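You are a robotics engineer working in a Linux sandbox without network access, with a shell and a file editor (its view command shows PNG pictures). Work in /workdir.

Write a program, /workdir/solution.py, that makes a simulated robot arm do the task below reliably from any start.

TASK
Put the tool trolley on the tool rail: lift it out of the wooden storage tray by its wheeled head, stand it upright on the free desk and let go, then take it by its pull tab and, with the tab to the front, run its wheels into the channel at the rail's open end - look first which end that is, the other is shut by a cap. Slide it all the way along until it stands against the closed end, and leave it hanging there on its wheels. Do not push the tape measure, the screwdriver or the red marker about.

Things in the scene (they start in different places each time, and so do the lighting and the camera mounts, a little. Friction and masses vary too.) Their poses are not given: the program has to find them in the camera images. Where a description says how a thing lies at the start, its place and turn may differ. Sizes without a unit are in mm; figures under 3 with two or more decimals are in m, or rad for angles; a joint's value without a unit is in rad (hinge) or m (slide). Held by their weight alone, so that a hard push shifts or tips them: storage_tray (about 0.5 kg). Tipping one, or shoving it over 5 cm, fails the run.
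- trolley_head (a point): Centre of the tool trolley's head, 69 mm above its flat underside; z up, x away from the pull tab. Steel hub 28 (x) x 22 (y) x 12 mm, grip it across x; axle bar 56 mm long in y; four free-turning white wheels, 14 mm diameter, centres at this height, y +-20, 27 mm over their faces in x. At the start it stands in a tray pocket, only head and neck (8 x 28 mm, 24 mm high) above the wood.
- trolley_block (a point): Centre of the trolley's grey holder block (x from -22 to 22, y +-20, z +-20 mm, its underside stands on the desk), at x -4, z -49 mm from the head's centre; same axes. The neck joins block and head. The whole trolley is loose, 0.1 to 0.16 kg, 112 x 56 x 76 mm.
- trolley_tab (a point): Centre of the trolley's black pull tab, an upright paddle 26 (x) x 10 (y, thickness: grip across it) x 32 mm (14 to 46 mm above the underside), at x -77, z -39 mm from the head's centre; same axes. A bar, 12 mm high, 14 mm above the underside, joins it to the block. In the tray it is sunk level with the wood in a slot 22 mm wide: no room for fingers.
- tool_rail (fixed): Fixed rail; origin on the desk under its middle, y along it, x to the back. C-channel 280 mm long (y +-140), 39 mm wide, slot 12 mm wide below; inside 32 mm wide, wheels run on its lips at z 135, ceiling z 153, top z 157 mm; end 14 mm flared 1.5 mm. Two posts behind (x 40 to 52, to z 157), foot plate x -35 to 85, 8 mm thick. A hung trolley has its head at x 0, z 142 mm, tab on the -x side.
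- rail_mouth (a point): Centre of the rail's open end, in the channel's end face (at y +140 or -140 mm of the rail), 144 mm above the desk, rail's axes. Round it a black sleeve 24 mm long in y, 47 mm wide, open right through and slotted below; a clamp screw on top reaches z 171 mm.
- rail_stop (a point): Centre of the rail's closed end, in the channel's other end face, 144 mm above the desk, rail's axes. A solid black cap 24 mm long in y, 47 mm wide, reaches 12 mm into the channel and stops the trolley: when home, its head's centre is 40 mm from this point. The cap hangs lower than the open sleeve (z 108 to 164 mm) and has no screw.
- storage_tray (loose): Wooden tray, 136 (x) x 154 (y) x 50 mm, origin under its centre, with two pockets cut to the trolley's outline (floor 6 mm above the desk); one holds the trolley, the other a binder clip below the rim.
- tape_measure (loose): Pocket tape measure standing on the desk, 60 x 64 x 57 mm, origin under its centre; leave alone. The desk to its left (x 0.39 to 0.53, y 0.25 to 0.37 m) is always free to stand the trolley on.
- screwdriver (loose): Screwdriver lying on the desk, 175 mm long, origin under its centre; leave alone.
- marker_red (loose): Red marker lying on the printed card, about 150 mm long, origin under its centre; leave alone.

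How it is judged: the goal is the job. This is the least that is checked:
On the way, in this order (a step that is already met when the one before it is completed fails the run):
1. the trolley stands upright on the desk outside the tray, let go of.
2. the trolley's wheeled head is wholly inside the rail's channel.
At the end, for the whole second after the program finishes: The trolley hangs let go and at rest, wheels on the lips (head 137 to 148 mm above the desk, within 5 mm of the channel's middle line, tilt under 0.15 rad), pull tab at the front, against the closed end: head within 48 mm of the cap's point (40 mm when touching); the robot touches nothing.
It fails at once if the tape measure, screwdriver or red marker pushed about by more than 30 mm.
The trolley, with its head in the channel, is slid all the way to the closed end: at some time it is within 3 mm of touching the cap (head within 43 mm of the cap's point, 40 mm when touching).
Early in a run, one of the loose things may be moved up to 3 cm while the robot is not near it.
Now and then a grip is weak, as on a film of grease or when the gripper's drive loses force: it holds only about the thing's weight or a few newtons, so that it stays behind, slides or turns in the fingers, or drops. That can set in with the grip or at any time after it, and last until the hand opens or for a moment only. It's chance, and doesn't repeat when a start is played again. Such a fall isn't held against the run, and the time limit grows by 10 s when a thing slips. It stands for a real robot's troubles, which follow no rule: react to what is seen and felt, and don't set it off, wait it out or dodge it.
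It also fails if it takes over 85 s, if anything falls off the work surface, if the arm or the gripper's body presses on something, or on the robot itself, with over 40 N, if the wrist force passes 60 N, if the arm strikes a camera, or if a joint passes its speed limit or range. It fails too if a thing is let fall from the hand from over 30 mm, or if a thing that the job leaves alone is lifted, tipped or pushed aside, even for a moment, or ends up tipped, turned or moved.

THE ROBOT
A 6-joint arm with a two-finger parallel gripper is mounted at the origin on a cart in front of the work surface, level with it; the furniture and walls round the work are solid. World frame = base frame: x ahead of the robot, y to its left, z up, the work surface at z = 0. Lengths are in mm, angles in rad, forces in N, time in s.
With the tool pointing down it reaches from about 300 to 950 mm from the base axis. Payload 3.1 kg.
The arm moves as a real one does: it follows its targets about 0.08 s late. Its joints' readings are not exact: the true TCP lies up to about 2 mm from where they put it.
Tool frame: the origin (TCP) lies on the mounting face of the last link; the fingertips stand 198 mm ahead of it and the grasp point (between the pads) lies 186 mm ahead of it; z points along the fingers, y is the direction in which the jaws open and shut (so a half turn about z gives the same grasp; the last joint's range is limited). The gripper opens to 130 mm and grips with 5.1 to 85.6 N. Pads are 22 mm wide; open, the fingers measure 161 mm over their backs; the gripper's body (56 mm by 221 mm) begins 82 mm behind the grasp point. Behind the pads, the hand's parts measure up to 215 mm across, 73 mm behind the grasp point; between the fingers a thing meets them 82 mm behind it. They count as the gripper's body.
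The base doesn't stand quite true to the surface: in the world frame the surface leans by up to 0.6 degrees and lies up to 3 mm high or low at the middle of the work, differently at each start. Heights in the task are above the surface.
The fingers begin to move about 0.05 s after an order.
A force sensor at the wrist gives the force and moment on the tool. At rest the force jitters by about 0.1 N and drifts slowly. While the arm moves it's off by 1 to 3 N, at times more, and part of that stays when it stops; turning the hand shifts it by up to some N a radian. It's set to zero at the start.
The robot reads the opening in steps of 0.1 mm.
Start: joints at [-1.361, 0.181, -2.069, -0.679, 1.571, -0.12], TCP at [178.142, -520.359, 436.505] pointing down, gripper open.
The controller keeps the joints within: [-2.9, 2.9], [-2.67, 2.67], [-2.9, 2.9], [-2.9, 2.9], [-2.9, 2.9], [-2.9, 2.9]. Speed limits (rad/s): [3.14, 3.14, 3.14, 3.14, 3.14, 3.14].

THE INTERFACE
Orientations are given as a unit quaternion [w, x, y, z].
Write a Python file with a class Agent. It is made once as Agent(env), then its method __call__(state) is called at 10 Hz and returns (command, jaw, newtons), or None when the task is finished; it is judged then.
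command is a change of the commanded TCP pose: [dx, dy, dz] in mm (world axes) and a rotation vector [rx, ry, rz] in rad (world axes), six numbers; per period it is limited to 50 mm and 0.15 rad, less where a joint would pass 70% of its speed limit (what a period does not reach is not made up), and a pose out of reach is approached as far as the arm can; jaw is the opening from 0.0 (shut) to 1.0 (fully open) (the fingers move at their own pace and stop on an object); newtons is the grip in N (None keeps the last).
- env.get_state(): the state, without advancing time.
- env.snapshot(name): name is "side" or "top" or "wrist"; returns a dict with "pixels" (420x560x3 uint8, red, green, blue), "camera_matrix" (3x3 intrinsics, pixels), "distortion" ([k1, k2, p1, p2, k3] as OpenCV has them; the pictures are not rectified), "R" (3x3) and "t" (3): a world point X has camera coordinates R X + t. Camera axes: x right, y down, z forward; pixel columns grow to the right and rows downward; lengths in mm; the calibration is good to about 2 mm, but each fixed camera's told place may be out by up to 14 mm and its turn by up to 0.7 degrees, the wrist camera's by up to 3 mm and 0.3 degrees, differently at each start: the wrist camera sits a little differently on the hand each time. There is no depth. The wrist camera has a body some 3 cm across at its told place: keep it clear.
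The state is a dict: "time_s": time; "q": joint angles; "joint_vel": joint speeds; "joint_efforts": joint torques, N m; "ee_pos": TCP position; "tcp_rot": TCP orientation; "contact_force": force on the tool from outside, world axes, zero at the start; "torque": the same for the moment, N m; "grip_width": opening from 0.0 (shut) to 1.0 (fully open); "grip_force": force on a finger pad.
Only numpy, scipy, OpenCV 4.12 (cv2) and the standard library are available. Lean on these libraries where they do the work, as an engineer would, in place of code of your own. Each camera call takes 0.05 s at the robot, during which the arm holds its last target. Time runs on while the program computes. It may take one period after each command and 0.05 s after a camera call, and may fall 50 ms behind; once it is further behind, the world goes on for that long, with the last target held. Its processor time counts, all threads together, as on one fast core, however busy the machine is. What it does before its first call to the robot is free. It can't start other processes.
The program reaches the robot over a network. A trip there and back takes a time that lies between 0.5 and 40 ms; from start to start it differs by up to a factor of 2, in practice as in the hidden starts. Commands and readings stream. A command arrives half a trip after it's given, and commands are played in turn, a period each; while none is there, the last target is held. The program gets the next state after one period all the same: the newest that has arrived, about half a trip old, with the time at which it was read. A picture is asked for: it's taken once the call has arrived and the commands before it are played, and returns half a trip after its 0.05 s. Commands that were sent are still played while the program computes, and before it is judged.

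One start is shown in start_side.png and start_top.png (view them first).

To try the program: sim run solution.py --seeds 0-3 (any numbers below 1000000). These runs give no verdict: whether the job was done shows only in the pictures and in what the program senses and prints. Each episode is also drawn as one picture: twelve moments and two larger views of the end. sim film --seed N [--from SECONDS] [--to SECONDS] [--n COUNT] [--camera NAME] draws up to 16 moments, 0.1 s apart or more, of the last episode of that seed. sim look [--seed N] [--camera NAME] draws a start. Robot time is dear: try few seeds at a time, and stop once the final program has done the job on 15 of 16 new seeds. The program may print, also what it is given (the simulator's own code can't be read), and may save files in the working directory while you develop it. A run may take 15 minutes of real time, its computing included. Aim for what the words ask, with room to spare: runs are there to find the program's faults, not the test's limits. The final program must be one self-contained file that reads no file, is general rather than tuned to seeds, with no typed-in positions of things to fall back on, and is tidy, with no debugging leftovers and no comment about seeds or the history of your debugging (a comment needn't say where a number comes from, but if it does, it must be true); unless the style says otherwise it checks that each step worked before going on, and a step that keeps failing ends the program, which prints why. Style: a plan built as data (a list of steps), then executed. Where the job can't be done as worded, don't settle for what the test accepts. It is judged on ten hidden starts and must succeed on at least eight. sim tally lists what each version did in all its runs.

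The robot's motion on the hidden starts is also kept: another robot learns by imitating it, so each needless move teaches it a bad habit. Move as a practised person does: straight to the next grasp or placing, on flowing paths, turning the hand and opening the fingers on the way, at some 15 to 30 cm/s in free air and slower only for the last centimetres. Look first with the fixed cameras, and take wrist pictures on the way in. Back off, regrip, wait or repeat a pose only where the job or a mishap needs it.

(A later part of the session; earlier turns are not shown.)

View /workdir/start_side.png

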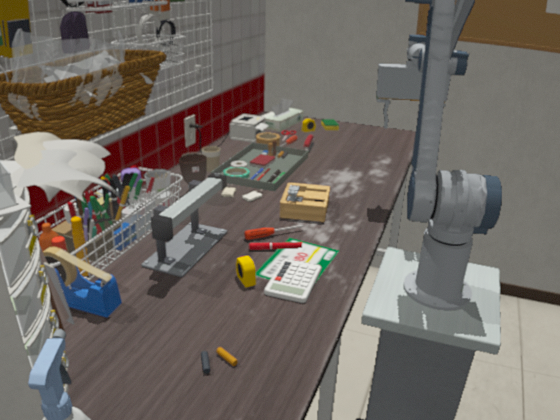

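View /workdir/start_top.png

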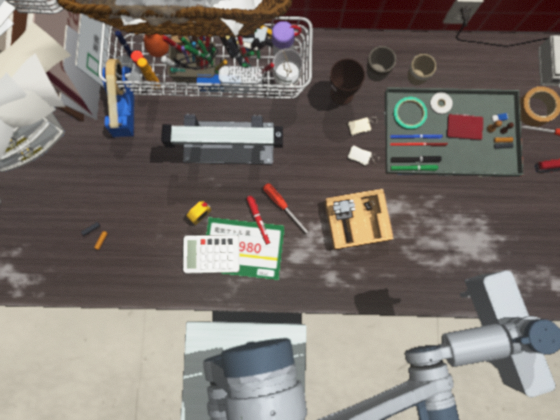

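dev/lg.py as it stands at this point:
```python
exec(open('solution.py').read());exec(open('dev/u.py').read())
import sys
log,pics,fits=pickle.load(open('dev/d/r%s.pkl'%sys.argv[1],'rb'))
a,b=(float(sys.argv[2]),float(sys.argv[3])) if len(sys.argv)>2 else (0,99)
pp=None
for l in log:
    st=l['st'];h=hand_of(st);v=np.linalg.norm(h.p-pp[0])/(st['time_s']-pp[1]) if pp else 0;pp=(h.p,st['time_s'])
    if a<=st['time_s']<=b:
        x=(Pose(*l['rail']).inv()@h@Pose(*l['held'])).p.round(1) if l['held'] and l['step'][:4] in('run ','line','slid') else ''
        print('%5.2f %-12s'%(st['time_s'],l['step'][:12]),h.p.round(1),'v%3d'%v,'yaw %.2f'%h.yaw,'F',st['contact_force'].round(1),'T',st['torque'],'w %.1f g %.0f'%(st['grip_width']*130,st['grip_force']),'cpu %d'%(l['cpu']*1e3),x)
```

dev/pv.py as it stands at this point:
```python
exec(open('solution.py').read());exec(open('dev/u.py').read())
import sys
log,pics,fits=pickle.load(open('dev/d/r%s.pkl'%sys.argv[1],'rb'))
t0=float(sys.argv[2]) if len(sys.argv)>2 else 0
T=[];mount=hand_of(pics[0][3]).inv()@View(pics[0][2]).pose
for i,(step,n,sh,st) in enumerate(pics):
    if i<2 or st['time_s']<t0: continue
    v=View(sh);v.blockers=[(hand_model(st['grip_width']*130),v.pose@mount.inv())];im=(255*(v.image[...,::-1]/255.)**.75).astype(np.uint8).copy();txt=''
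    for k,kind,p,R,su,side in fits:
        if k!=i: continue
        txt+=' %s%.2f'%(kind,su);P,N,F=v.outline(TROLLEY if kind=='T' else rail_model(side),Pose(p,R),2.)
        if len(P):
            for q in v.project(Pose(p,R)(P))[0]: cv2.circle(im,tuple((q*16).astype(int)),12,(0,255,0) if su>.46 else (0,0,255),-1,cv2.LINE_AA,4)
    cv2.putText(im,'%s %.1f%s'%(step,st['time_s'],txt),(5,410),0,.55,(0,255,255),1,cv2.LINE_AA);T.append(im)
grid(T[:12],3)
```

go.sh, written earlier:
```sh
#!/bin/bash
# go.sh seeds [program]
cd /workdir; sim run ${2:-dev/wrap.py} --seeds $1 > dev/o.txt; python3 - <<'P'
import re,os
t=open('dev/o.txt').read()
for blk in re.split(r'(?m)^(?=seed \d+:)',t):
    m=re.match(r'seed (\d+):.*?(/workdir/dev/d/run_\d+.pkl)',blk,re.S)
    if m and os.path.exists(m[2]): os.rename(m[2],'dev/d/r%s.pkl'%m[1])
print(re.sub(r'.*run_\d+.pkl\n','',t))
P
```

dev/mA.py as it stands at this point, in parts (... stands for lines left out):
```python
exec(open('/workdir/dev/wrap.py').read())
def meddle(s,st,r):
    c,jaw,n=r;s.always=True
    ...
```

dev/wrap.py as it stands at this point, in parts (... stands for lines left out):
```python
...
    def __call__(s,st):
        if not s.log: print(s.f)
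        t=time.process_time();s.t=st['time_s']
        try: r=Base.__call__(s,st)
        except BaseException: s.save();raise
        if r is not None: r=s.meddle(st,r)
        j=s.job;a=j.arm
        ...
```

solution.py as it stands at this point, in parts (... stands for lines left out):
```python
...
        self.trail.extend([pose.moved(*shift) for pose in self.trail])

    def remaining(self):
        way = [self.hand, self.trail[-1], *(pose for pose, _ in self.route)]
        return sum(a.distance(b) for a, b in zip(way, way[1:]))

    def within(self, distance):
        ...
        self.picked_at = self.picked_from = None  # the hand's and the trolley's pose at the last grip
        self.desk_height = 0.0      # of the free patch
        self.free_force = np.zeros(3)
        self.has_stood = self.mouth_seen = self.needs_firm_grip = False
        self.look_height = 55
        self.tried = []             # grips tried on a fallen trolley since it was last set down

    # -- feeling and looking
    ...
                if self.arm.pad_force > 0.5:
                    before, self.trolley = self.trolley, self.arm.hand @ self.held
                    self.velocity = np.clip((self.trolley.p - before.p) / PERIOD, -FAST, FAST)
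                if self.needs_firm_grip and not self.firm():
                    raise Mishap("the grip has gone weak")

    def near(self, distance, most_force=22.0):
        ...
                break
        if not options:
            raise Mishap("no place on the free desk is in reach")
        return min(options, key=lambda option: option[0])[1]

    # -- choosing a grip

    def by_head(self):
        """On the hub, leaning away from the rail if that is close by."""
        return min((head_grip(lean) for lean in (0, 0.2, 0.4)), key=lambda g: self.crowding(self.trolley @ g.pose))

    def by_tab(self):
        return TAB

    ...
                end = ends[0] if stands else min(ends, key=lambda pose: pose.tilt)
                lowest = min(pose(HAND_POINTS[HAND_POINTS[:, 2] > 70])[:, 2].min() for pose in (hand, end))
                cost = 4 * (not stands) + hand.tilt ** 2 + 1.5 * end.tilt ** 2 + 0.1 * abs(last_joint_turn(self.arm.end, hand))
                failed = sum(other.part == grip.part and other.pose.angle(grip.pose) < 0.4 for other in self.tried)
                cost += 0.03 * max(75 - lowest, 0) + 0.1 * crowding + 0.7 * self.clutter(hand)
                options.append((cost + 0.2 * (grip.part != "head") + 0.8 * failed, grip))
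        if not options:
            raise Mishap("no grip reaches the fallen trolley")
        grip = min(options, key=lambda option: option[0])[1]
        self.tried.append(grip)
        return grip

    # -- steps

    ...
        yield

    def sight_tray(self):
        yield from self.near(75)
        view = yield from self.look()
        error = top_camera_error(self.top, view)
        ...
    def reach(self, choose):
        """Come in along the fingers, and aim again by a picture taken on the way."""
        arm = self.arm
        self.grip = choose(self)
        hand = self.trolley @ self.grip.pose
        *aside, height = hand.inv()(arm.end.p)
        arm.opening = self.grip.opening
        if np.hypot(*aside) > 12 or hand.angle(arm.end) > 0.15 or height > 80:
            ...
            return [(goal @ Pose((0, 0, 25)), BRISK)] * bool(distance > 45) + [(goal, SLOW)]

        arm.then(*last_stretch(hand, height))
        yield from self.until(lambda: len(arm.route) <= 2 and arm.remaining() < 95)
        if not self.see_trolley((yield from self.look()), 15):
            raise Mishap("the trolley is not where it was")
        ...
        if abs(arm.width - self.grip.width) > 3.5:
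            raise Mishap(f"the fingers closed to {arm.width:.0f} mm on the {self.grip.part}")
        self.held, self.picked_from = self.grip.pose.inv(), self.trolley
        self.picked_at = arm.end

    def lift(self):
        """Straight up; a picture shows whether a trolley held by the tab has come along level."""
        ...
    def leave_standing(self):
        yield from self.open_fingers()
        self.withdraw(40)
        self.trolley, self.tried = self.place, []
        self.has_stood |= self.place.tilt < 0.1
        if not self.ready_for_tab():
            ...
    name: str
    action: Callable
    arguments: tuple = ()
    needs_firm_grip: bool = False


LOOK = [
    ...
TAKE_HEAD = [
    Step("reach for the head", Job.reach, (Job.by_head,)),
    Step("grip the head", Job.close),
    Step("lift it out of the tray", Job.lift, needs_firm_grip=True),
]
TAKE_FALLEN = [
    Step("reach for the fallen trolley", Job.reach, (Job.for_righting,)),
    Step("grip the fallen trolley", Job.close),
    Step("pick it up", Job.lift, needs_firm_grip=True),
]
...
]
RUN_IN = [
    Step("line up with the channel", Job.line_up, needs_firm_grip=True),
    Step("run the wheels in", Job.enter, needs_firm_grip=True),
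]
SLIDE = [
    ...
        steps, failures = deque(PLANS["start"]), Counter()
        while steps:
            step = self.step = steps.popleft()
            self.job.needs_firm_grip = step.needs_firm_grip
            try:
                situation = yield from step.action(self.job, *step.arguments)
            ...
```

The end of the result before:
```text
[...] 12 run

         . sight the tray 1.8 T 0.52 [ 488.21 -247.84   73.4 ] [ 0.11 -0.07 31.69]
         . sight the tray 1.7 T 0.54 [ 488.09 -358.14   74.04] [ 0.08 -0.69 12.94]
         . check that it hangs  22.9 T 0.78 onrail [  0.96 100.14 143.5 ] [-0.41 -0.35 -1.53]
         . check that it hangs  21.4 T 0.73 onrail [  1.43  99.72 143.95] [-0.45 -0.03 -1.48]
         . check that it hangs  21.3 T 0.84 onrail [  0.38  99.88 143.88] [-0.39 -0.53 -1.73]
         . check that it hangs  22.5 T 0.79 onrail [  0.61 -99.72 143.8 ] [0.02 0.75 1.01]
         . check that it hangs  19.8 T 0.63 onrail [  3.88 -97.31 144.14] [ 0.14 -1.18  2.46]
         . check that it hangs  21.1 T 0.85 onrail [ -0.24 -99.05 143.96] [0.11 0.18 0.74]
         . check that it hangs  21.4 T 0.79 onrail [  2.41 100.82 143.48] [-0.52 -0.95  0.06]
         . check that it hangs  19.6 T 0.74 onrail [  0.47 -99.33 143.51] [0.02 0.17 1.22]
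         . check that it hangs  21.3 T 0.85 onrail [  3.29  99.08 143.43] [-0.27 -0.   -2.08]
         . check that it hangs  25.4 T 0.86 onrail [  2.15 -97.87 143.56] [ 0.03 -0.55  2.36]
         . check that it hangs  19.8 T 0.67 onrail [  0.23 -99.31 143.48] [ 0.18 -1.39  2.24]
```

```bash
cd /workdir; awk '/^seed 24: ran/,/^seed 25: ran/' dev/o.txt; awk '/^seed 26: ran/,/^seed 27: ran/' dev/o.txt; python3 dev/lg.py 26 1.2 3.3 | cut -c1-130;  python3 dev/lg.py 24 12.4 15.3 | cut -c1-150; python3 dev/pv.py 26; cp dev/T.png dev/S.png; python3 dev/pv.py 24 12; grep '26 drawn' dev/o.txt
```

View /workdir/dev/S.png

View /workdir/dev/T.png

```text
seed 24: ran (21.15 s)
  peaks (forces smoothed over 0.04 s; joint_speed as a share of its limit): {'wrist_N': 17.73, 'joint_speed': 0.38}
  printed:
    /workdir/dev/d/run_1799217152520028993.pkl
         . survey the desk 0.0 R 0.57 [525.81  82.26  -0.  ] [-0.   -0.   -7.79]
         . sight the tray 1.5 T 0.77 [ 387.48 -294.57   69.82] [ 0.67 -0.52 -2.14]
         . reach for the head 2.1 T 0.83 [ 386.93 -295.03   69.92] [ 0.99 -0.68 -1.99]
         . set it down 7.3 T 0.78 inhand [2.65 0.4  0.06] [ 0.6  -0.    0.87]
         . reach for the tab 10.4 T 0.76 [502.37 306.75  69.69] [ 0.6  -0.28 -7.55]
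         . lift it by the tab 12.1 T 0.68 inhand [-0.51  1.98  0.39] [ 0.62  0.02 -0.53]
         . sight the mouth 13.1 R 0.77 mouth [556.5 206.6 144.9] [ 0.03 -0.05 -7.86]
         . sight the mouth 13.1 T 0.72 inhand [ 1.17  2.87 -4.14] [0.53 3.02 0.11]
         . line up with the cha 14.1 T 0.71 inhand [ 3.3   3.01 -9.62] [0.4  7.03 0.04]
         . line up with the cha 14.1 R 0.79 mouth [556.4 206.3 145.2] [ 0.08 -0.06 -7.78]
    'line up with the channel' failed: the head is not in line with the channel.
         . take stock 14.5 T 0.71 inhand [ 3.3   3.01 -9.68] [0.41 7.04 0.03]
    -- line up with the channel 14.5
         . line up with the cha 14.9 T 0.72 inhand [ 3.29  3.   -9.58] [0.38 7.01 0.03]
         . line up with the cha 14.9 R 0.77 mouth [556.4 206.4 145.4] [ 0.07 -0.05 -7.75]
         . run the wheels in 15.9 T 0.67 inhand [  3.34   3.07 -10.  ] [0.44 7.27 0.19]
         . run the wheels in 15.9 R 0.97 mouth [556.1 206.2 145.3] [ 0.07 -0.06 -7.56]
         . check that it hangs  19.8 T 0.63 onrail [  3.88 -97.31 144.14] [ 0.14 -1.18  2.46]
    The trolley hangs against the closed end.
seed 25: ran (22.47 s)
seed 26: ran (8.78 s)
  peaks (forces smoothed over 0.04 s; joint_speed as a share of its limit): {'wrist_N': 28.35, 'joint_speed': 0.23}
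  printed:
    /workdir/dev/d/run_1799217157161534085.pkl
         . survey the desk 0.0 R 0.58 [559.38 -58.9   -0.  ] [-0.   -0.   -0.07]
         . sight the tray 1.8 T 0.52 [ 488.21 -247.84   73.4 ] [ 0.11 -0.07 31.69]
         . reach for the head 2.4 T 0.78 [ 486.36 -249.88   70.48] [ 0.17 -0.03 31.72]
    'reach for the head' failed: the fingers have met something.
    -- find the trolley 3.2
         . find the trolley 3.4 T 0.72 [ 485.23 -249.81   71.76] [ 0.35 -0.17 31.87]
    -- reach for the head 3.4
         . reach for the head 3.6 T 0.79 [ 485.25 -249.89   71.85] [ 0.48 -0.18 31.85]
    'reach for the head' failed: the fingers have met something.
    -- find the trolley 4.1
         . find the trolley 4.2 T 0.72 [ 485.3  -249.93   72.22] [ 0.28 -0.27 31.79]
    -- reach for the head 4.2
         . reach for the head 4.4 T 0.74 [ 485.29 -249.94   72.24] [ 0.41 -0.28 31.81]
    'reach for the head' failed: the way is blocked.
    -- find the trolley 5.1
         . find the trolley 5.3 T 0.77 [ 485.37 -249.96   71.98] [ 0.48 -0.12 31.73]
    -- reach for the head 5.3
         . reach for the head 5.5 T 0.79 [ 485.37 -249.98   72.12] [ 0.59 -0.16 31.76]
    'reach for the head' failed: the fingers have met something.
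    -- find the trolley 6.1
         . find the trolley 6.3 T 0.80 [ 485.32 -249.93   72.11] [ 0.39 -0.25 31.72]
    -- reach for the head 6.3
         . reach for the head 6.8 T 0.78 [ 485.33 -249.94   73.49] [ 0.91  0.06 31.66]
    Giving up: 'reach for the head' has failed 5 times; the fingers have met something.
seed 27: ran (22.77 s)
 1.24 sight the tr [ 346.6 -358.7  218. ] v279 yaw -1.13 F [-0.3 -1.2  1.1] T [0.02 0.   0.  ] w 130.0 g 0 cpu 0 
 1.34 sight the tr [ 366.6 -339.4  214. ] v279 yaw -1.11 F [-0.8  2.2 -0.1] T [ 0.02  0.   -0.  ] w 130.0 g 0 cpu 0 
 1.44 sight the tr [ 386.5 -320.2  210. ] v280 yaw -1.10 F [-0.1  0.7  0.2] T [-0.   -0.02  0.01] w 130.0 g 0 cpu 0 
 1.54 sight the tr [ 405.4 -299.9  204.7] v281 yaw -1.09 F [-1.4  0.4 -1.5] T [0.03 0.02 0.  ] w 130.0 g 0 cpu 0 
 1.64 sight the tr [ 424.7 -280.2  200. ] v279 yaw -1.07 F [0.3 0.4 0.6] T [ 0.02 -0.02  0.  ] w 130.0 g 0 cpu 4 
 1.82 reach for th [ 445.7 -259.8  196. ] v161 yaw -1.06 F [-0.6  0.9  0.4] T [0.04 0.05 0.  ] w 130.0 g 0 cpu 71 
 1.93 reach for th [ 456.1 -252.1  194. ] v130 yaw -1.05 F [-1.1  0.6  1. ] T [ 0.02  0.02 -0.  ] w 128.9 g 0 cpu 0 
 2.02 reach for th [ 468.  -244.   186.7] v162 yaw -1.04 F [0.6 0.9 1. ] T [0.02 0.02 0.  ] w 106.9 g 0 cpu 0 
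 2.12 reach for th [ 475.9 -242.7  174.8] v143 yaw -1.03 F [-0.3  1.6  1.8] T [ 0.09 -0.   -0.01] w 78.0 g 0 cpu 0 
 2.23 reach for th [ 483.  -245.2  160.8] v158 yaw -1.03 F [0.1 0.3 1.2] T [-0.01 -0.02 -0.  ] w 54.6 g 0 cpu 4 
 2.40 reach for th [ 487.5 -248.9  139.2] v127 yaw -1.02 F [0.3 0.4 3.4] T [ 0.01 -0.01 -0.  ] w 50.1 g 0 cpu 26 
 2.50 reach for th [ 489.  -250.3  125.9] v134 yaw -1.02 F [ 0.2  1.  -1.3] T [ 0.02 -0.01 -0.01] w 50.0 g 0 cpu 0 
 2.60 reach for th [ 489.  -249.8  111.1] v147 yaw -1.02 F [ 0.3 -0.4 -0.7] T [ 0.01  0.01 -0.  ] w 50.0 g 0 cpu 0 
 2.70 reach for th [ 488.8 -249.8   98.7] v124 yaw -1.02 F [1.2 0.5 0.4] T [ 0.02  0.02 -0.  ] w 50.0 g 0 cpu 0 
 2.80 reach for th [ 488.4 -250.    88.2] v105 yaw -1.02 F [-0.2  0.3 -0.8] T [ 0.01  0.01 -0.  ] w 50.0 g 0 cpu 0 
 2.90 take stock   [ 490.4 -250.9   82.2] v 63 yaw -1.01 F [-4.7  0.5 17.7] T [ 0.77 -0.93  0.26] w 50.0 g 0 cpu 0 
 3.00 take stock   [ 493.4 -252.5   81.4] v 35 yaw -1.01 F [-5.   0.3 23.8] T [ 1.05 -1.48  0.21] w 50.0 g 0 cpu 0 
 3.10 take stock   [ 492.2 -251.8   82.4] v 18 yaw -1.02 F [-0.4 -0.   5. ] T [ 0.17 -0.33 -0.01] w 50.0 g 0 cpu 0 
 3.20 find the tro [ 491.8 -251.4   82.6] v  5 yaw -1.02 F [-0.4  0.1  6.1] T [ 0.27 -0.49  0.02] w 50.0 g 0 cpu 7 
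12.44 carry it to  [426.4 315.7  88.1] v142 yaw -0.13 F [-1.4 -0.7 -1.2] T [0.01 0.1  0.01] w 9.6 g 80 cpu 0 
12.54 carry it to  [429.5 314.4 102.4] v146 yaw -0.13 F [ 0.  -0.2 -2.2] T [0.02 0.12 0.01] w 9.6 g 80 cpu 0 
12.64 carry it to  [437.8 308.9 116.1] v169 yaw -0.13 F [-1.4  1.1 -0.3] T [0.1  0.17 0.01] w 9.6 g 80 cpu 0 
12.74 carry it to  [450.5 300.3 129.1] v200 yaw -0.13 F [-1.   0.7 -1.2] T [0.09 0.16 0.02] w 9.6 g 80 cpu 0 
12.84 carry it to  [466.6 289.3 140.8] v227 yaw -0.13 F [ 0.6  0.5 -0.1] T [0.04 0.02 0.01] w 9.6 g 80 cpu 0 
12.94 sight the mo [480.4 277.8 148. ] v193 yaw -0.13 F [ 2.5 -2.9 -0.4] T [-0.46 -0.26 -0.01] w 9.7 g 60 cpu 7 
13.12 line up with [488.5 272.2 150.8] v 55 yaw -0.13 F [-0.8 -0.6 -0.5] T [-0.02  0.1   0.  ] w 9.6 g 80 cpu 113 [  1.9 199.4 184.7]
13.22 line up with [490.9 271.2 148.8] v 32 yaw -0.12 F [ 1.4  0.  -0.7] T [ 0.05 -0.02  0.02] w 9.6 g 80 cpu 0 [  4.2 199.3 182.9]
13.32 line up with [492.6 267.  142.3] v 80 yaw -0.13 F [ 0.7 -1.6 -1.5] T [-0.    0.04 -0.  ] w 9.6 g 80 cpu 1 [  6.  194.9 177.4]
13.43 line up with [490.7 265.  133.6] v 90 yaw -0.13 F [ 0.8 -0.1 -1.1] T [0.08 0.13 0.02] w 9.6 g 80 cpu 0 [  4.1 192.5 169.6]
13.53 line up with [489.  263.3 125.4] v 86 yaw -0.13 F [ 0.6 -0.  -1.3] T [0.03 0.14 0.  ] w 9.6 g 80 cpu 0 [  2.1 190.5 162.4]
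13.62 line up with [487.  261.9 117.1] v 85 yaw -0.13 F [-1.3  0.6 -2.1] T [0.09 0.26 0.02] w 9.6 g 80 cpu 0 [ -0.  188.8 154.8]
13.72 line up with [486.9 260.6 111.8] v 54 yaw -0.13 F [-0.2 -0.  -1.5] T [ 0.03  0.16 -0.  ] w 9.6 g 80 cpu 0 [ -0.  187.3 149.8]
13.82 line up with [486.9 259.5 108.2] v 37 yaw -0.14 F [ 0.2 -0.8 -0.9] T [0.03 0.17 0.01] w 9.6 g 80 cpu 0 [  0.  186.1 146.3]
13.93 line up with [486.8 258.9 106.5] v 18 yaw -0.14 F [-0.3  0.1 -1.2] T [0.04 0.16 0.01] w 9.6 g 80 cpu 6 [  0.  185.4 144.5]
14.11 take stock   [486.8 258.4 106. ] v  3 yaw -0.14 F [-0.  -0.2 -0.9] T [ 0.05  0.17 -0.  ] w 9.6 g 80 cpu 122 
14.21 take stock   [486.8 258.3 105.9] v  1 yaw -0.14 F [ 0.2  0.  -1.1] T [0.05 0.16 0.  ] w 9.6 g 80 cpu 0 
14.31 take stock   [486.7 258.2 105.8] v  1 yaw -0.14 F [ 0.2  0.1 -1. ] T [ 0.05  0.16 -0.  ] w 9.6 g 80 cpu 6 
14.49 line up with [486.7 258.1 105.7] v  0 yaw -0.14 F [ 0.2  0.1 -1.1] T [ 0.04  0.17 -0.  ] w 9.6 g 80 cpu 74 [  2.6 184.9 138. ]
14.59 line up with [487.  257.9 106. ] v  4 yaw -0.14 F [ 0.5  0.4 -1.3] T [0.08 0.14 0.01] w 9.6 g 80 cpu 0 [  2.8 184.6 138.5]
14.69 line up with [487.5 256.7 106.7] v 14 yaw -0.14 F [ 0.3  0.2 -0.9] T [ 0.04  0.17 -0.  ] w 9.6 g 80 cpu 8 [  2.9 183.4 140.4]
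14.87 run the whee [487.2 256.8 106.7] v  1 yaw -0.14 F [ 0.4  0.1 -1. ] T [0.06 0.19 0.01] w 9.6 g 80 cpu 126 [  1.9 183.6 141.9]
14.97 run the whee [487.  257.  106.9] v  2 yaw -0.14 F [-0.  -0.1 -1.4] T [0.05 0.23 0.  ] w 9.6 g 80 cpu 2 [  1.2 183.8 143.2]
15.07 run the whee [486.2 257.2 106.6] v  8 yaw -0.14 F [-1.   1.4 -1.2] T [0.2  0.34 0.02] w 9.6 g 80 cpu 0 [ -0.2 184.1 144. ]
15.17 run the whee [485.8 255.9 106. ] v 15 yaw -0.14 F [ 0.7 -0.1 -1.2] T [0.06 0.24 0.  ] w 9.6 g 80 cpu 0 [ -0.5 182.7 143.6]
15.27 run the whee [485.3 253.4 105.5] v 26 yaw -0.13 F [ 0.6  0.4 -0.9] T [0.08 0.25 0.01] w 9.6 g 80 cpu 0 [ -0.7 180.3 143. ]
seed 26 drawn, picture: /workdir/pics/film_52_26.png
```

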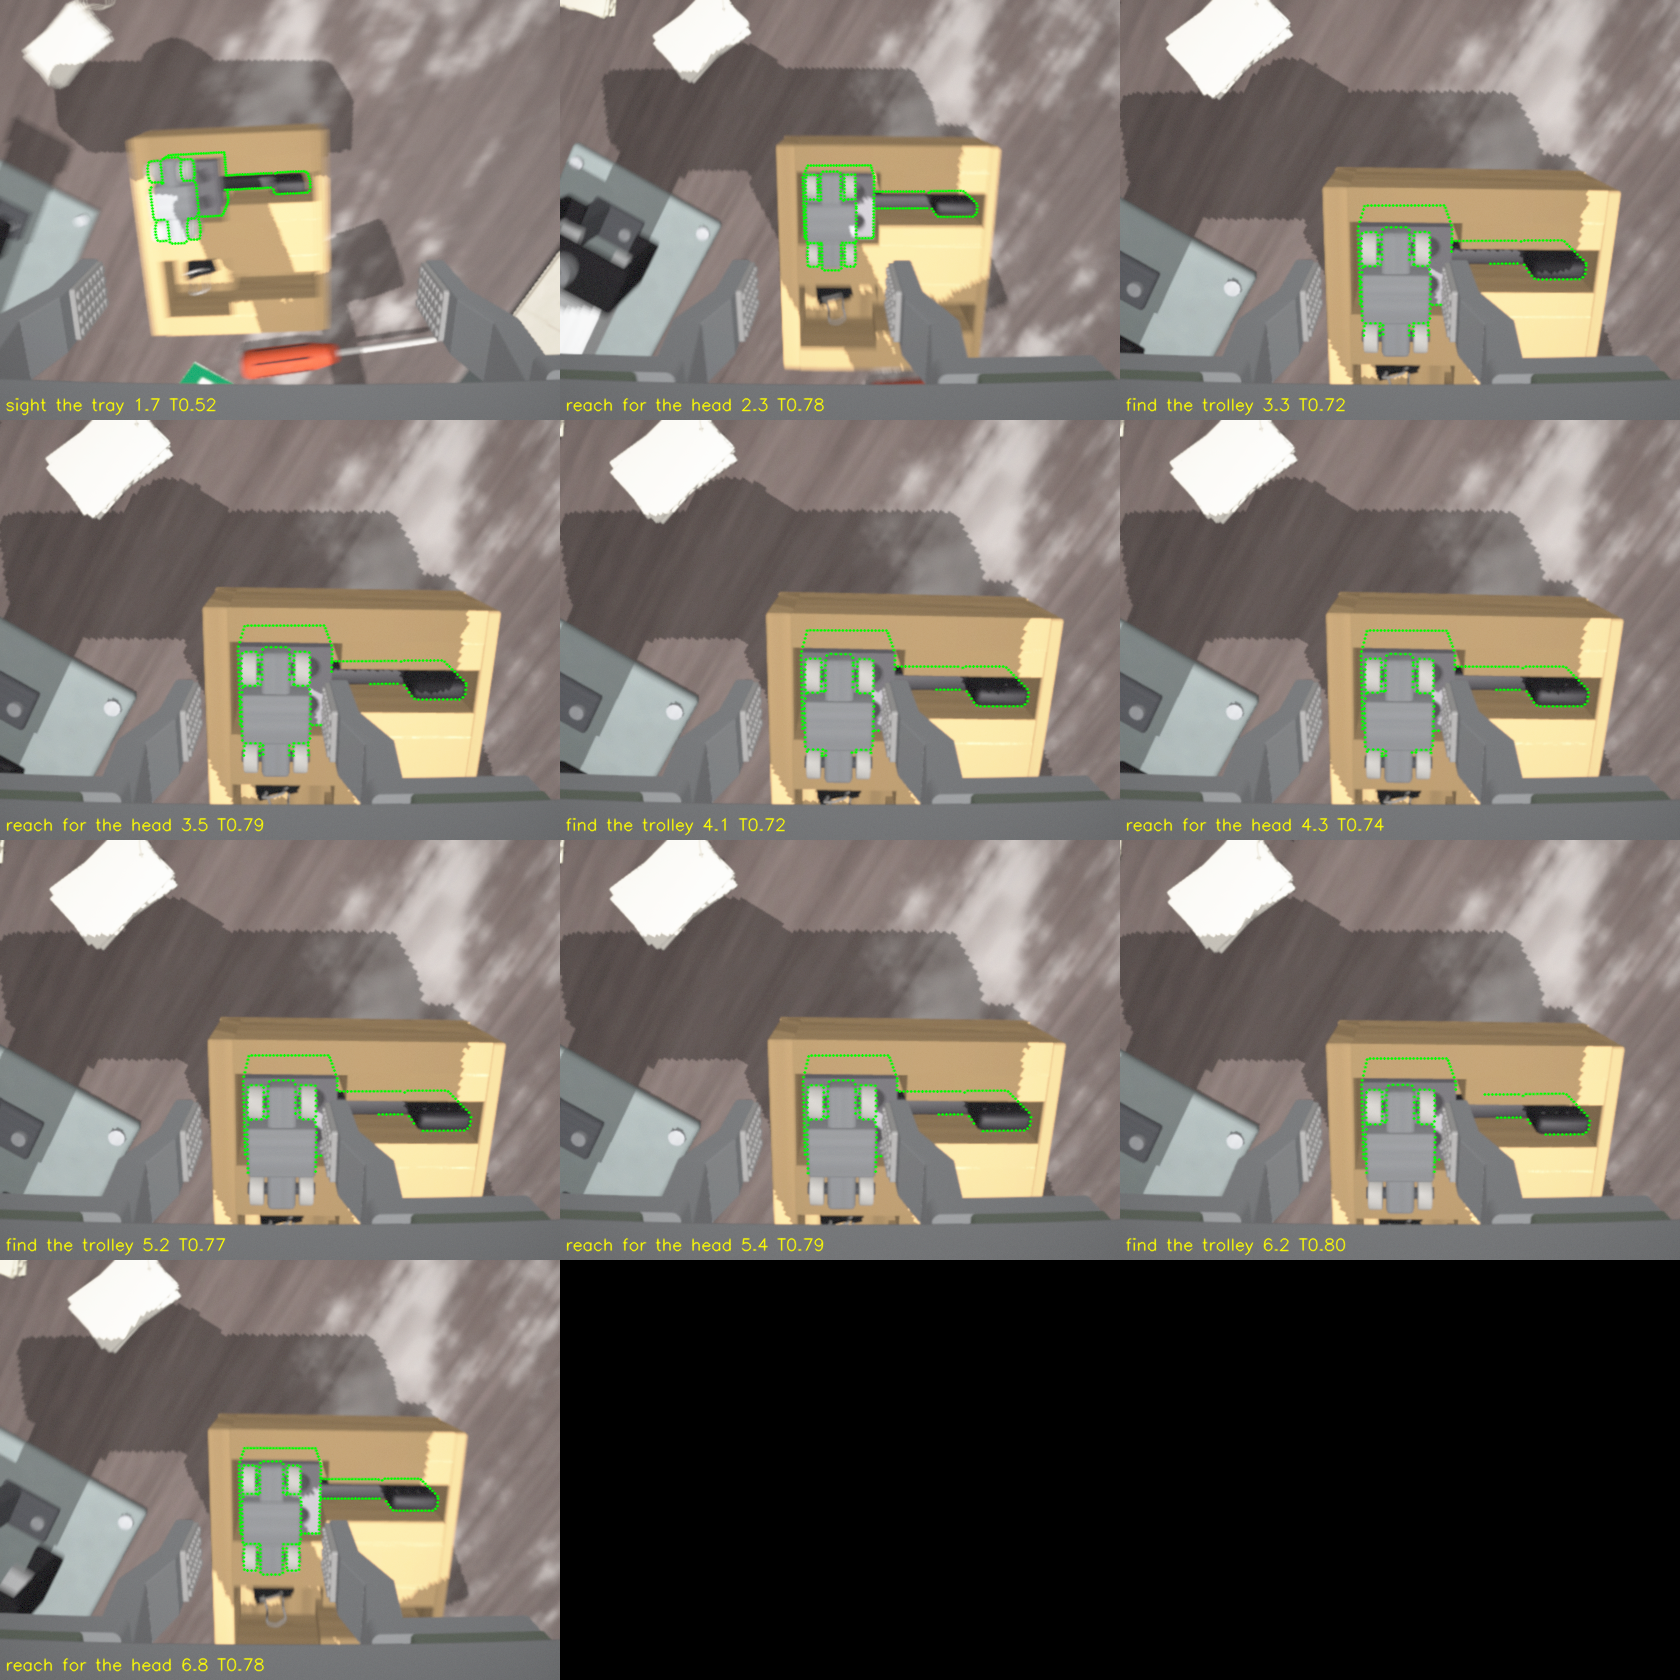

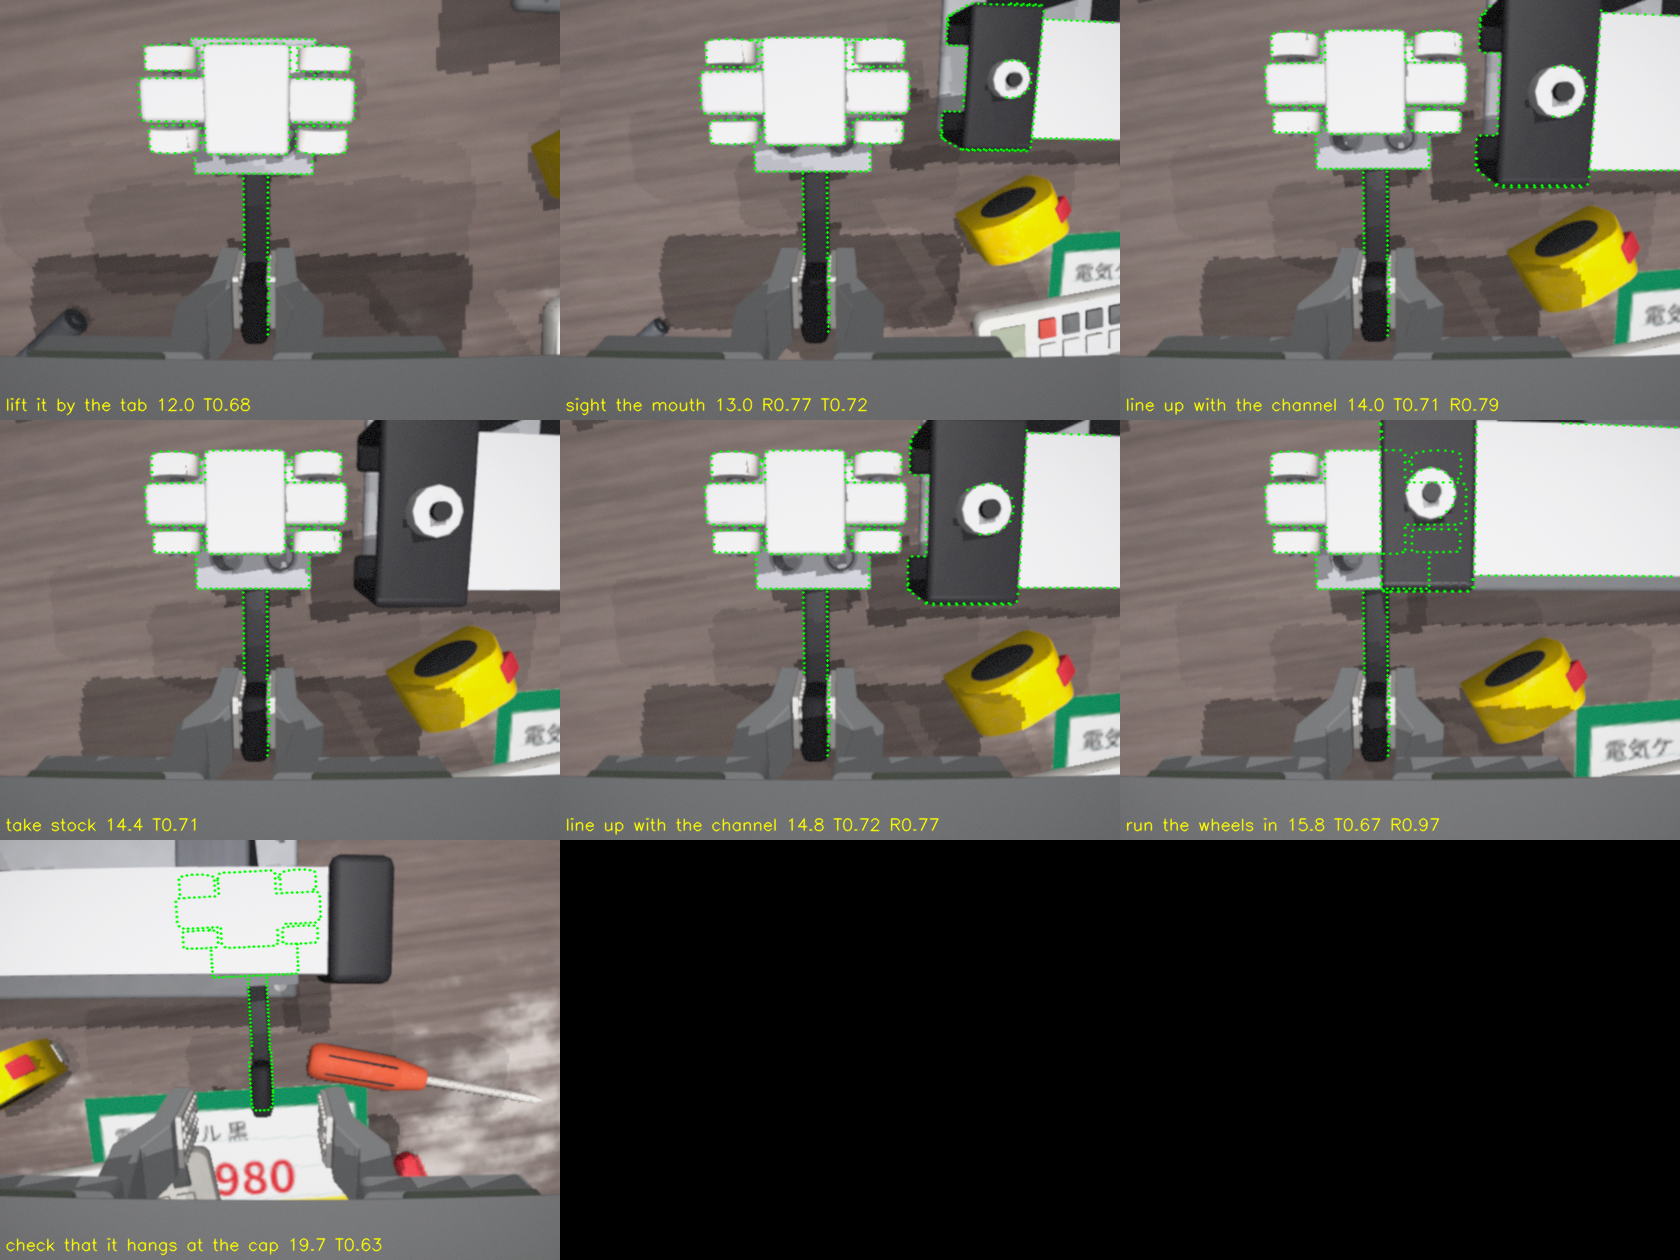

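```bash
cd /workdir; python3 - <<'E'
s=open('solution.py').read()
def rep(a,b):
    global s
    assert s.count(a)==1,a
    s=s.replace(a,b)
def between(a,b,new):
    global s
    i=s.index(a);j=s.index(b,i);s=s[:i]+new+s[j:]
between("    def by_head(self):","    def by_tab",'''    def failures(self, grip):
        return sum(other.part == grip.part and other.pose.angle(grip.pose) < 0.25 for other in self.tried)

    def by_head(self):
        """On the hub, leaning away from the rail as far as the gripper's body needs."""
        grips = [head_grip(lean) for lean in np.arange(7) * 0.16]
        return min(grips, key=lambda g: self.crowding(self.trolley @ g.pose) + 10 * g.pose.tilt + 8 * self.failures(g))

''')
rep("                failed = sum(other.part == grip.part and other.pose.angle(grip.pose) < 0.4 for other in self.tried)\n","")
rep("0.8 * failed,","0.8 * self.failures(grip),")
rep('''        grip = min(options, key=lambda option: option[0])[1]
        self.tried.append(grip)
        return grip
''','''        return min(options, key=lambda option: option[0])[1]
''')
rep("        self.grip = choose(self)\n","        self.grip = choose(self)\n        self.tried.append(self.grip)\n")
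rep("# grips tried on a fallen trolley since it was last set down","# grips reached for since the last one that closed")
rep("self.trolley, self.tried = self.place, []","self.trolley = self.place")
rep("        self.picked_at = arm.end\n","        self.picked_at, self.tried = arm.end, []\n")
rep('''        way = [self.hand, self.trail[-1], *(pose for pose, _ in self.route)]
        return sum(a.distance(b) for a, b in zip(way, way[1:]))''','''        """Length of the way still ahead of the hand; turning counts by the trolley's length."""
        way = [self.hand, self.trail[-1], *(pose for pose, _ in self.route)]
        return sum(np.hypot(a.distance(b), 80 * a.angle(b)) for a, b in zip(way, way[1:]))''')
rep('''                if self.needs_firm_grip and not self.firm():
''','''                self.weak_periods = 0 if self.firm() else self.weak_periods + 1
                if self.weak_periods >= self.weak_limit:
''')
rep("self.has_stood = self.mouth_seen = self.needs_firm_grip = False","self.has_stood = self.mouth_seen = False\n        self.weak_periods, self.weak_limit = 0, np.inf")
rep("    needs_firm_grip: bool = False\n","    weak_limit: float = np.inf  # the step fails once the grip has felt weak for this many periods\n")
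rep("self.job.needs_firm_grip = step.needs_firm_grip","self.job.weak_limit = step.weak_limit")
s=s.replace("Job.lift, needs_firm_grip=True","Job.lift, weak_limit=1").replace("Job.enter, needs_firm_grip=True","Job.enter, weak_limit=1").replace("needs_firm_grip=True","weak_limit=2")
rep("yield from self.near(75)","yield from self.near(62)")
rep("arm.remaining() < 95","arm.remaining() < 100")
open('solution.py','w').write(s)
w=open('dev/wrap.py').read()
w=w.replace("        try: r=Base.__call__(s,st)\n","""        if getattr(s,'after',0):
            s.after+=1
            if s.after<16: return np.zeros(6),s.job.arm.opening/130,None
            s.job.arm.sense(st);g=s.job.look();next(g)
            try: next(g)
            except StopIteration as e: s.job.see_trolley(e.value,15)
            s.save();return None
        try: r=Base.__call__(s,st)
""").replace("        return r\n    always","        if r is None and s.linger and s.step.name.startswith('check'): s.after=1;return np.zeros(6),s.job.arm.opening/130,None\n        return r\n    linger=True\n    always")
open('dev/wrap.py','w').write(w)
E
for s in 26 101 165 144 105; do dev/go.sh $s | grep -v -E 'survey|drawn|^$|1 run|printed'; done
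```

```text
seed 26: ran (26.67 s)
  peaks (forces smoothed over 0.04 s; joint_speed as a share of its limit): {'wrist_N': 11.07, 'joint_speed': 0.44}
         . sight the tray 1.8 T 0.52 [ 488.21 -247.84   73.4 ] [ 0.11 -0.07 31.69]
         . reach for the head 3.3 T 0.84 [ 486.78 -251.16   73.2 ] [ 0.38 -0.17 31.44]
         . set it down 9.1 T 0.66 inhand [ 1.08  1.1  -0.02] [ 0.5   0.58 -0.54]
         . reach for the tab 12.7 T 0.82 [496.52 308.62  64.41] [0.08 0.14 0.86]
         . lift it by the tab 14.3 T 0.67 inhand [-0.13  0.4  -0.54] [-0.19  0.5  -0.33]
         . sight the mouth 17.7 R 0.78 mouth [ 580.1 -201.5  140.4] [-0.02 -0.    0.87]
         . sight the mouth 17.7 T 0.68 inhand [-0.12  0.4  -0.64] [-0.08  0.44 -0.44]
         . line up with the cha 18.7 T 0.70 inhand [-0.15  0.46 -0.67] [-0.19  0.49 -0.37]
         . line up with the cha 18.7 R 0.42 mouth [ 579.9 -202.4  141.1] [0.03 0.01 0.49]
         . run the wheels in 19.8 T 0.73 inhand [-0.26  0.4  -0.52] [-0.22  0.34 -0.35]
         . run the wheels in 19.8 R 0.54 mouth [ 577.3 -201.7  139.1] [0.05 0.   0.4 ]
         . check that it hangs  23.8 T 0.74 onrail [ -0.56 100.15 144.64] [-0.4   0.2  -0.25]
    The trolley hangs against the closed end.
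         . check that it hangs  25.3 T 0.77 onrail [ -0.43 100.35 144.68] [-0.47  0.08 -0.15]
seed 101: ran (28.81 s)
  peaks (forces smoothed over 0.04 s; joint_speed as a share of its limit): {'wrist_N': 13.19, 'joint_speed': 0.41}
         . sight the tray 1.8 T 0.87 [ 468.88 -317.1    71.1 ] [  0.14  -0.34 -17.21]
         . reach for the head 2.4 T 0.89 [ 468.44 -317.89   72.04] [  0.16  -0.69 -17.4 ]
    'lift it out of the tray' failed: the grip has gone weak.
       !! weak take stock 3.55 31.7 27.7
    -- put it back 3.8
         . find the trolley 4.8 T 0.82 [ 468.74 -318.31   72.6 ] [  0.1   -0.62 -16.77]
    -- reach for the head 4.8
         . reach for the head 5.0 T 0.79 [ 468.7  -318.36   72.69] [  0.17  -0.71 -16.77]
         . set it down 10.2 T 0.80 inhand [ 0.1  -0.23  0.37] [0.27 0.11 0.35]
         . reach for the tab 13.5 T 0.88 [456.35 353.95  64.18] [-0.07 -0.48 35.94]
    'lift it by the tab' failed: the grip has gone weak.
       !! weak take stock 14.93 18.9 9.9
    -- put it back 15.1
         . find the trolley 16.1 T 0.73 [455.52 354.79  64.26] [-0.59 -0.31 36.44]
    -- reach for the tab 16.1
         . reach for the tab 16.3 T 0.74 [455.5  354.78  64.17] [-0.64 -0.44 36.43]
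         . lift it by the tab 17.2 T 0.72 inhand [-0.31  0.78 -0.95] [-0.38 -0.12  0.38]
         . sight the mouth 19.8 R 0.74 mouth [567.2  37.3 142.1] [ 0.03 -0.03  6.29]
         . sight the mouth 19.8 T 0.66 inhand [-0.23  0.78 -0.77] [-0.19 -0.02  0.37]
         . line up with the cha 20.8 T 0.63 inhand [-0.26  0.81 -0.72] [-0.3   0.02  0.49]
         . line up with the cha 20.8 R 0.78 mouth [567.3  37.3 142.1] [-0.02 -0.06  6.32]
         . run the wheels in 22.0 T 0.72 inhand [-0.33  0.82 -0.89] [-0.48 -0.03  0.59]
         . run the wheels in 22.0 R 0.90 mouth [567.5  37.2 142.1] [ 0.04 -0.08  6.14]
         . check that it hangs  25.9 T 0.75 onrail [  2.07 100.31 143.07] [-0.26 -1.27 -1.55]
    The trolley hangs against the closed end.
         . check that it hangs  27.4 T 0.85 onrail [  2.23 100.08 143.11] [-0.33 -1.28 -1.75]
seed 165: ran (24.47 s, 0.07 s of it while the program computed)
  peaks (forces smoothed over 0.04 s; joint_speed as a share of its limit): {'wrist_N': 20.1, 'joint_speed': 0.38}
         . sight the tray 1.6 T 0.83 [ 455.24 -308.72   71.12] [ 0.35 -0.16 31.92]
         . reach for the head 2.2 T 0.94 [ 455.22 -309.14   71.62] [ 0.26 -0.04 31.86]
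         . set it down 7.2 T 0.81 inhand [0.85 0.28 0.17] [-0.01  0.28  0.16]
         . reach for the tab 10.6 T 0.93 [501.46 301.9   63.61] [ -0.06   0.01 -10.28]
         . lift it by the tab 12.4 T 0.73 inhand [-0.    0.9  -0.36] [-0.42  0.09 -0.07]
         . sight the mouth 15.4 R 0.92 mouth [ 513.8 -144.9  140.9] [  0.01  -0.06 -10.39]
         . sight the mouth 15.4 T 0.72 inhand [ 0.06  0.97 -0.42] [-0.4   0.13 -0.09]
         . line up with the cha 16.5 T 0.71 inhand [ 0.01  0.93 -0.41] [-0.29  0.06 -0.13]
         . line up with the cha 16.5 R 0.87 mouth [ 513.8 -144.8  140.7] [ -0.03  -0.01 -10.36]
         . run the wheels in 17.6 T 0.72 inhand [ 0.03  1.02 -0.18] [-0.52  0.18  0.11]
         . run the wheels in 17.6 R 0.91 mouth [ 513.9 -145.   141. ] [  0.04  -0.02 -10.4 ]
         . check that it hangs  21.6 T 0.81 onrail [  1.29  99.88 143.52] [-0.46 -0.71 -1.52]
    The trolley hangs against the closed end.
         . check that it hangs  23.1 T 0.87 onrail [  2.07 100.   143.46] [-0.57 -1.2  -1.48]
seed 144: ran (23.34 s)
  peaks (forces smoothed over 0.04 s; joint_speed as a share of its limit): {'wrist_N': 18.81, 'joint_speed': 0.38}
         . sight the tray 1.8 T 0.78 [ 484.37 -262.79   71.99] [0.29 0.98 4.96]
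         . reach for the head 2.4 T 0.81 [ 482.64 -262.27   71.44] [0.32 0.16 4.82]
         . set it down 8.2 T 0.76 inhand [ 1.11  0.81 -0.33] [0.05 0.57 0.06]
         . reach for the tab 11.3 T 0.84 [501.45 308.37  67.94] [ 0.32 -0.03 -0.34]
         . lift it by the tab 13.1 T 0.70 inhand [-0.38  0.85  0.32] [-0.4   0.11 -0.22]
         . sight the mouth 14.4 R 0.77 mouth [521.2  76.  143.3] [ 0.01 -0.03 -0.76]
         . sight the mouth 14.4 T 0.70 inhand [-0.35  0.84  0.27] [-0.49  0.13 -0.21]
         . line up with the cha 15.4 T 0.68 inhand [-0.33  0.88  0.35] [-0.57  0.17 -0.28]
         . line up with the cha 15.4 R 0.90 mouth [521.   75.9 143.1] [ 0.07 -0.07 -0.66]
         . run the wheels in 16.6 T 0.71 inhand [-0.39  0.73  0.36] [ 0.23  0.14 -0.55]
         . run the wheels in 16.6 R 0.94 mouth [521.   75.8 143.2] [ 0.05 -0.02 -0.68]
         . check that it hangs  20.5 T 0.67 onrail [  1.53 -99.68 144.08] [0.12 0.27 1.71]
    The trolley hangs against the closed end.
         . check that it hangs  22.0 T 0.68 onrail [  2.05 -99.09 144.44] [-0.01  0.81  2.11]
seed 105: ran (23.79 s)
  peaks (forces smoothed over 0.04 s; joint_speed as a share of its limit): {'wrist_N': 15.61, 'joint_speed': 0.38}
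         . sight the tray 1.4 T 0.79 [ 390.67 -366.12   73.87] [0.42 0.3  2.57]
         . reach for the head 2.0 T 0.87 [ 388.85 -367.65   74.52] [0.34 0.14 2.56]
    'lift it out of the tray' failed: the grip has gone weak.
       !! weak take stock 3.11 21.7 27.7
    -- put it back 3.3
         . find the trolley 4.3 T 0.76 [ 387.24 -368.33   76.36] [0.2  0.07 3.35]
    -- reach for the head 4.3
         . reach for the head 4.5 T 0.72 [ 387.22 -368.43   76.61] [ 0.3  -0.09  3.32]
       !! weak carry it to the free desk 5.47 33.6 27.6
         . set it down 8.7 T 0.74 inhand [-2.29 -0.19 -3.61] [-2.94 -0.25  0.36]
         . reach for the tab 11.6 T 0.76 [468.32 306.44  69.09] [0.29 0.22 0.08]
         . lift it by the tab 13.4 T 0.71 inhand [ 0.79 -1.38  0.5 ] [-0.33  0.55  0.67]
         . sight the mouth 14.8 R 0.75 mouth [642.3 280.4 143. ] [-0.02  0.04 -0.32]
         . sight the mouth 14.8 T 0.70 inhand [ 0.84 -1.37  0.56] [-0.39  0.54  0.71]
         . line up with the cha 15.8 T 0.69 inhand [ 0.82 -1.38  0.53] [-0.32  0.61  0.71]
         . line up with the cha 15.8 R 0.91 mouth [640.9 280.5 143.8] [0.04 0.04 0.74]
         . run the wheels in 16.9 T 0.62 inhand [ 0.93 -1.54  0.69] [0.29 0.66 0.83]
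         . run the wheels in 16.9 R 0.97 mouth [640.9 280.5 144.3] [0.1  0.09 0.63]
         . check that it hangs  20.9 T 0.69 onrail [ -0.87 -99.43 143.85] [0.01 0.4  0.21]
    The trolley hangs against the closed end.
         . check that it hangs  22.4 T 0.68 onrail [ -0.77 -99.19 144.01] [-0.18  0.46  0.3 ]
```

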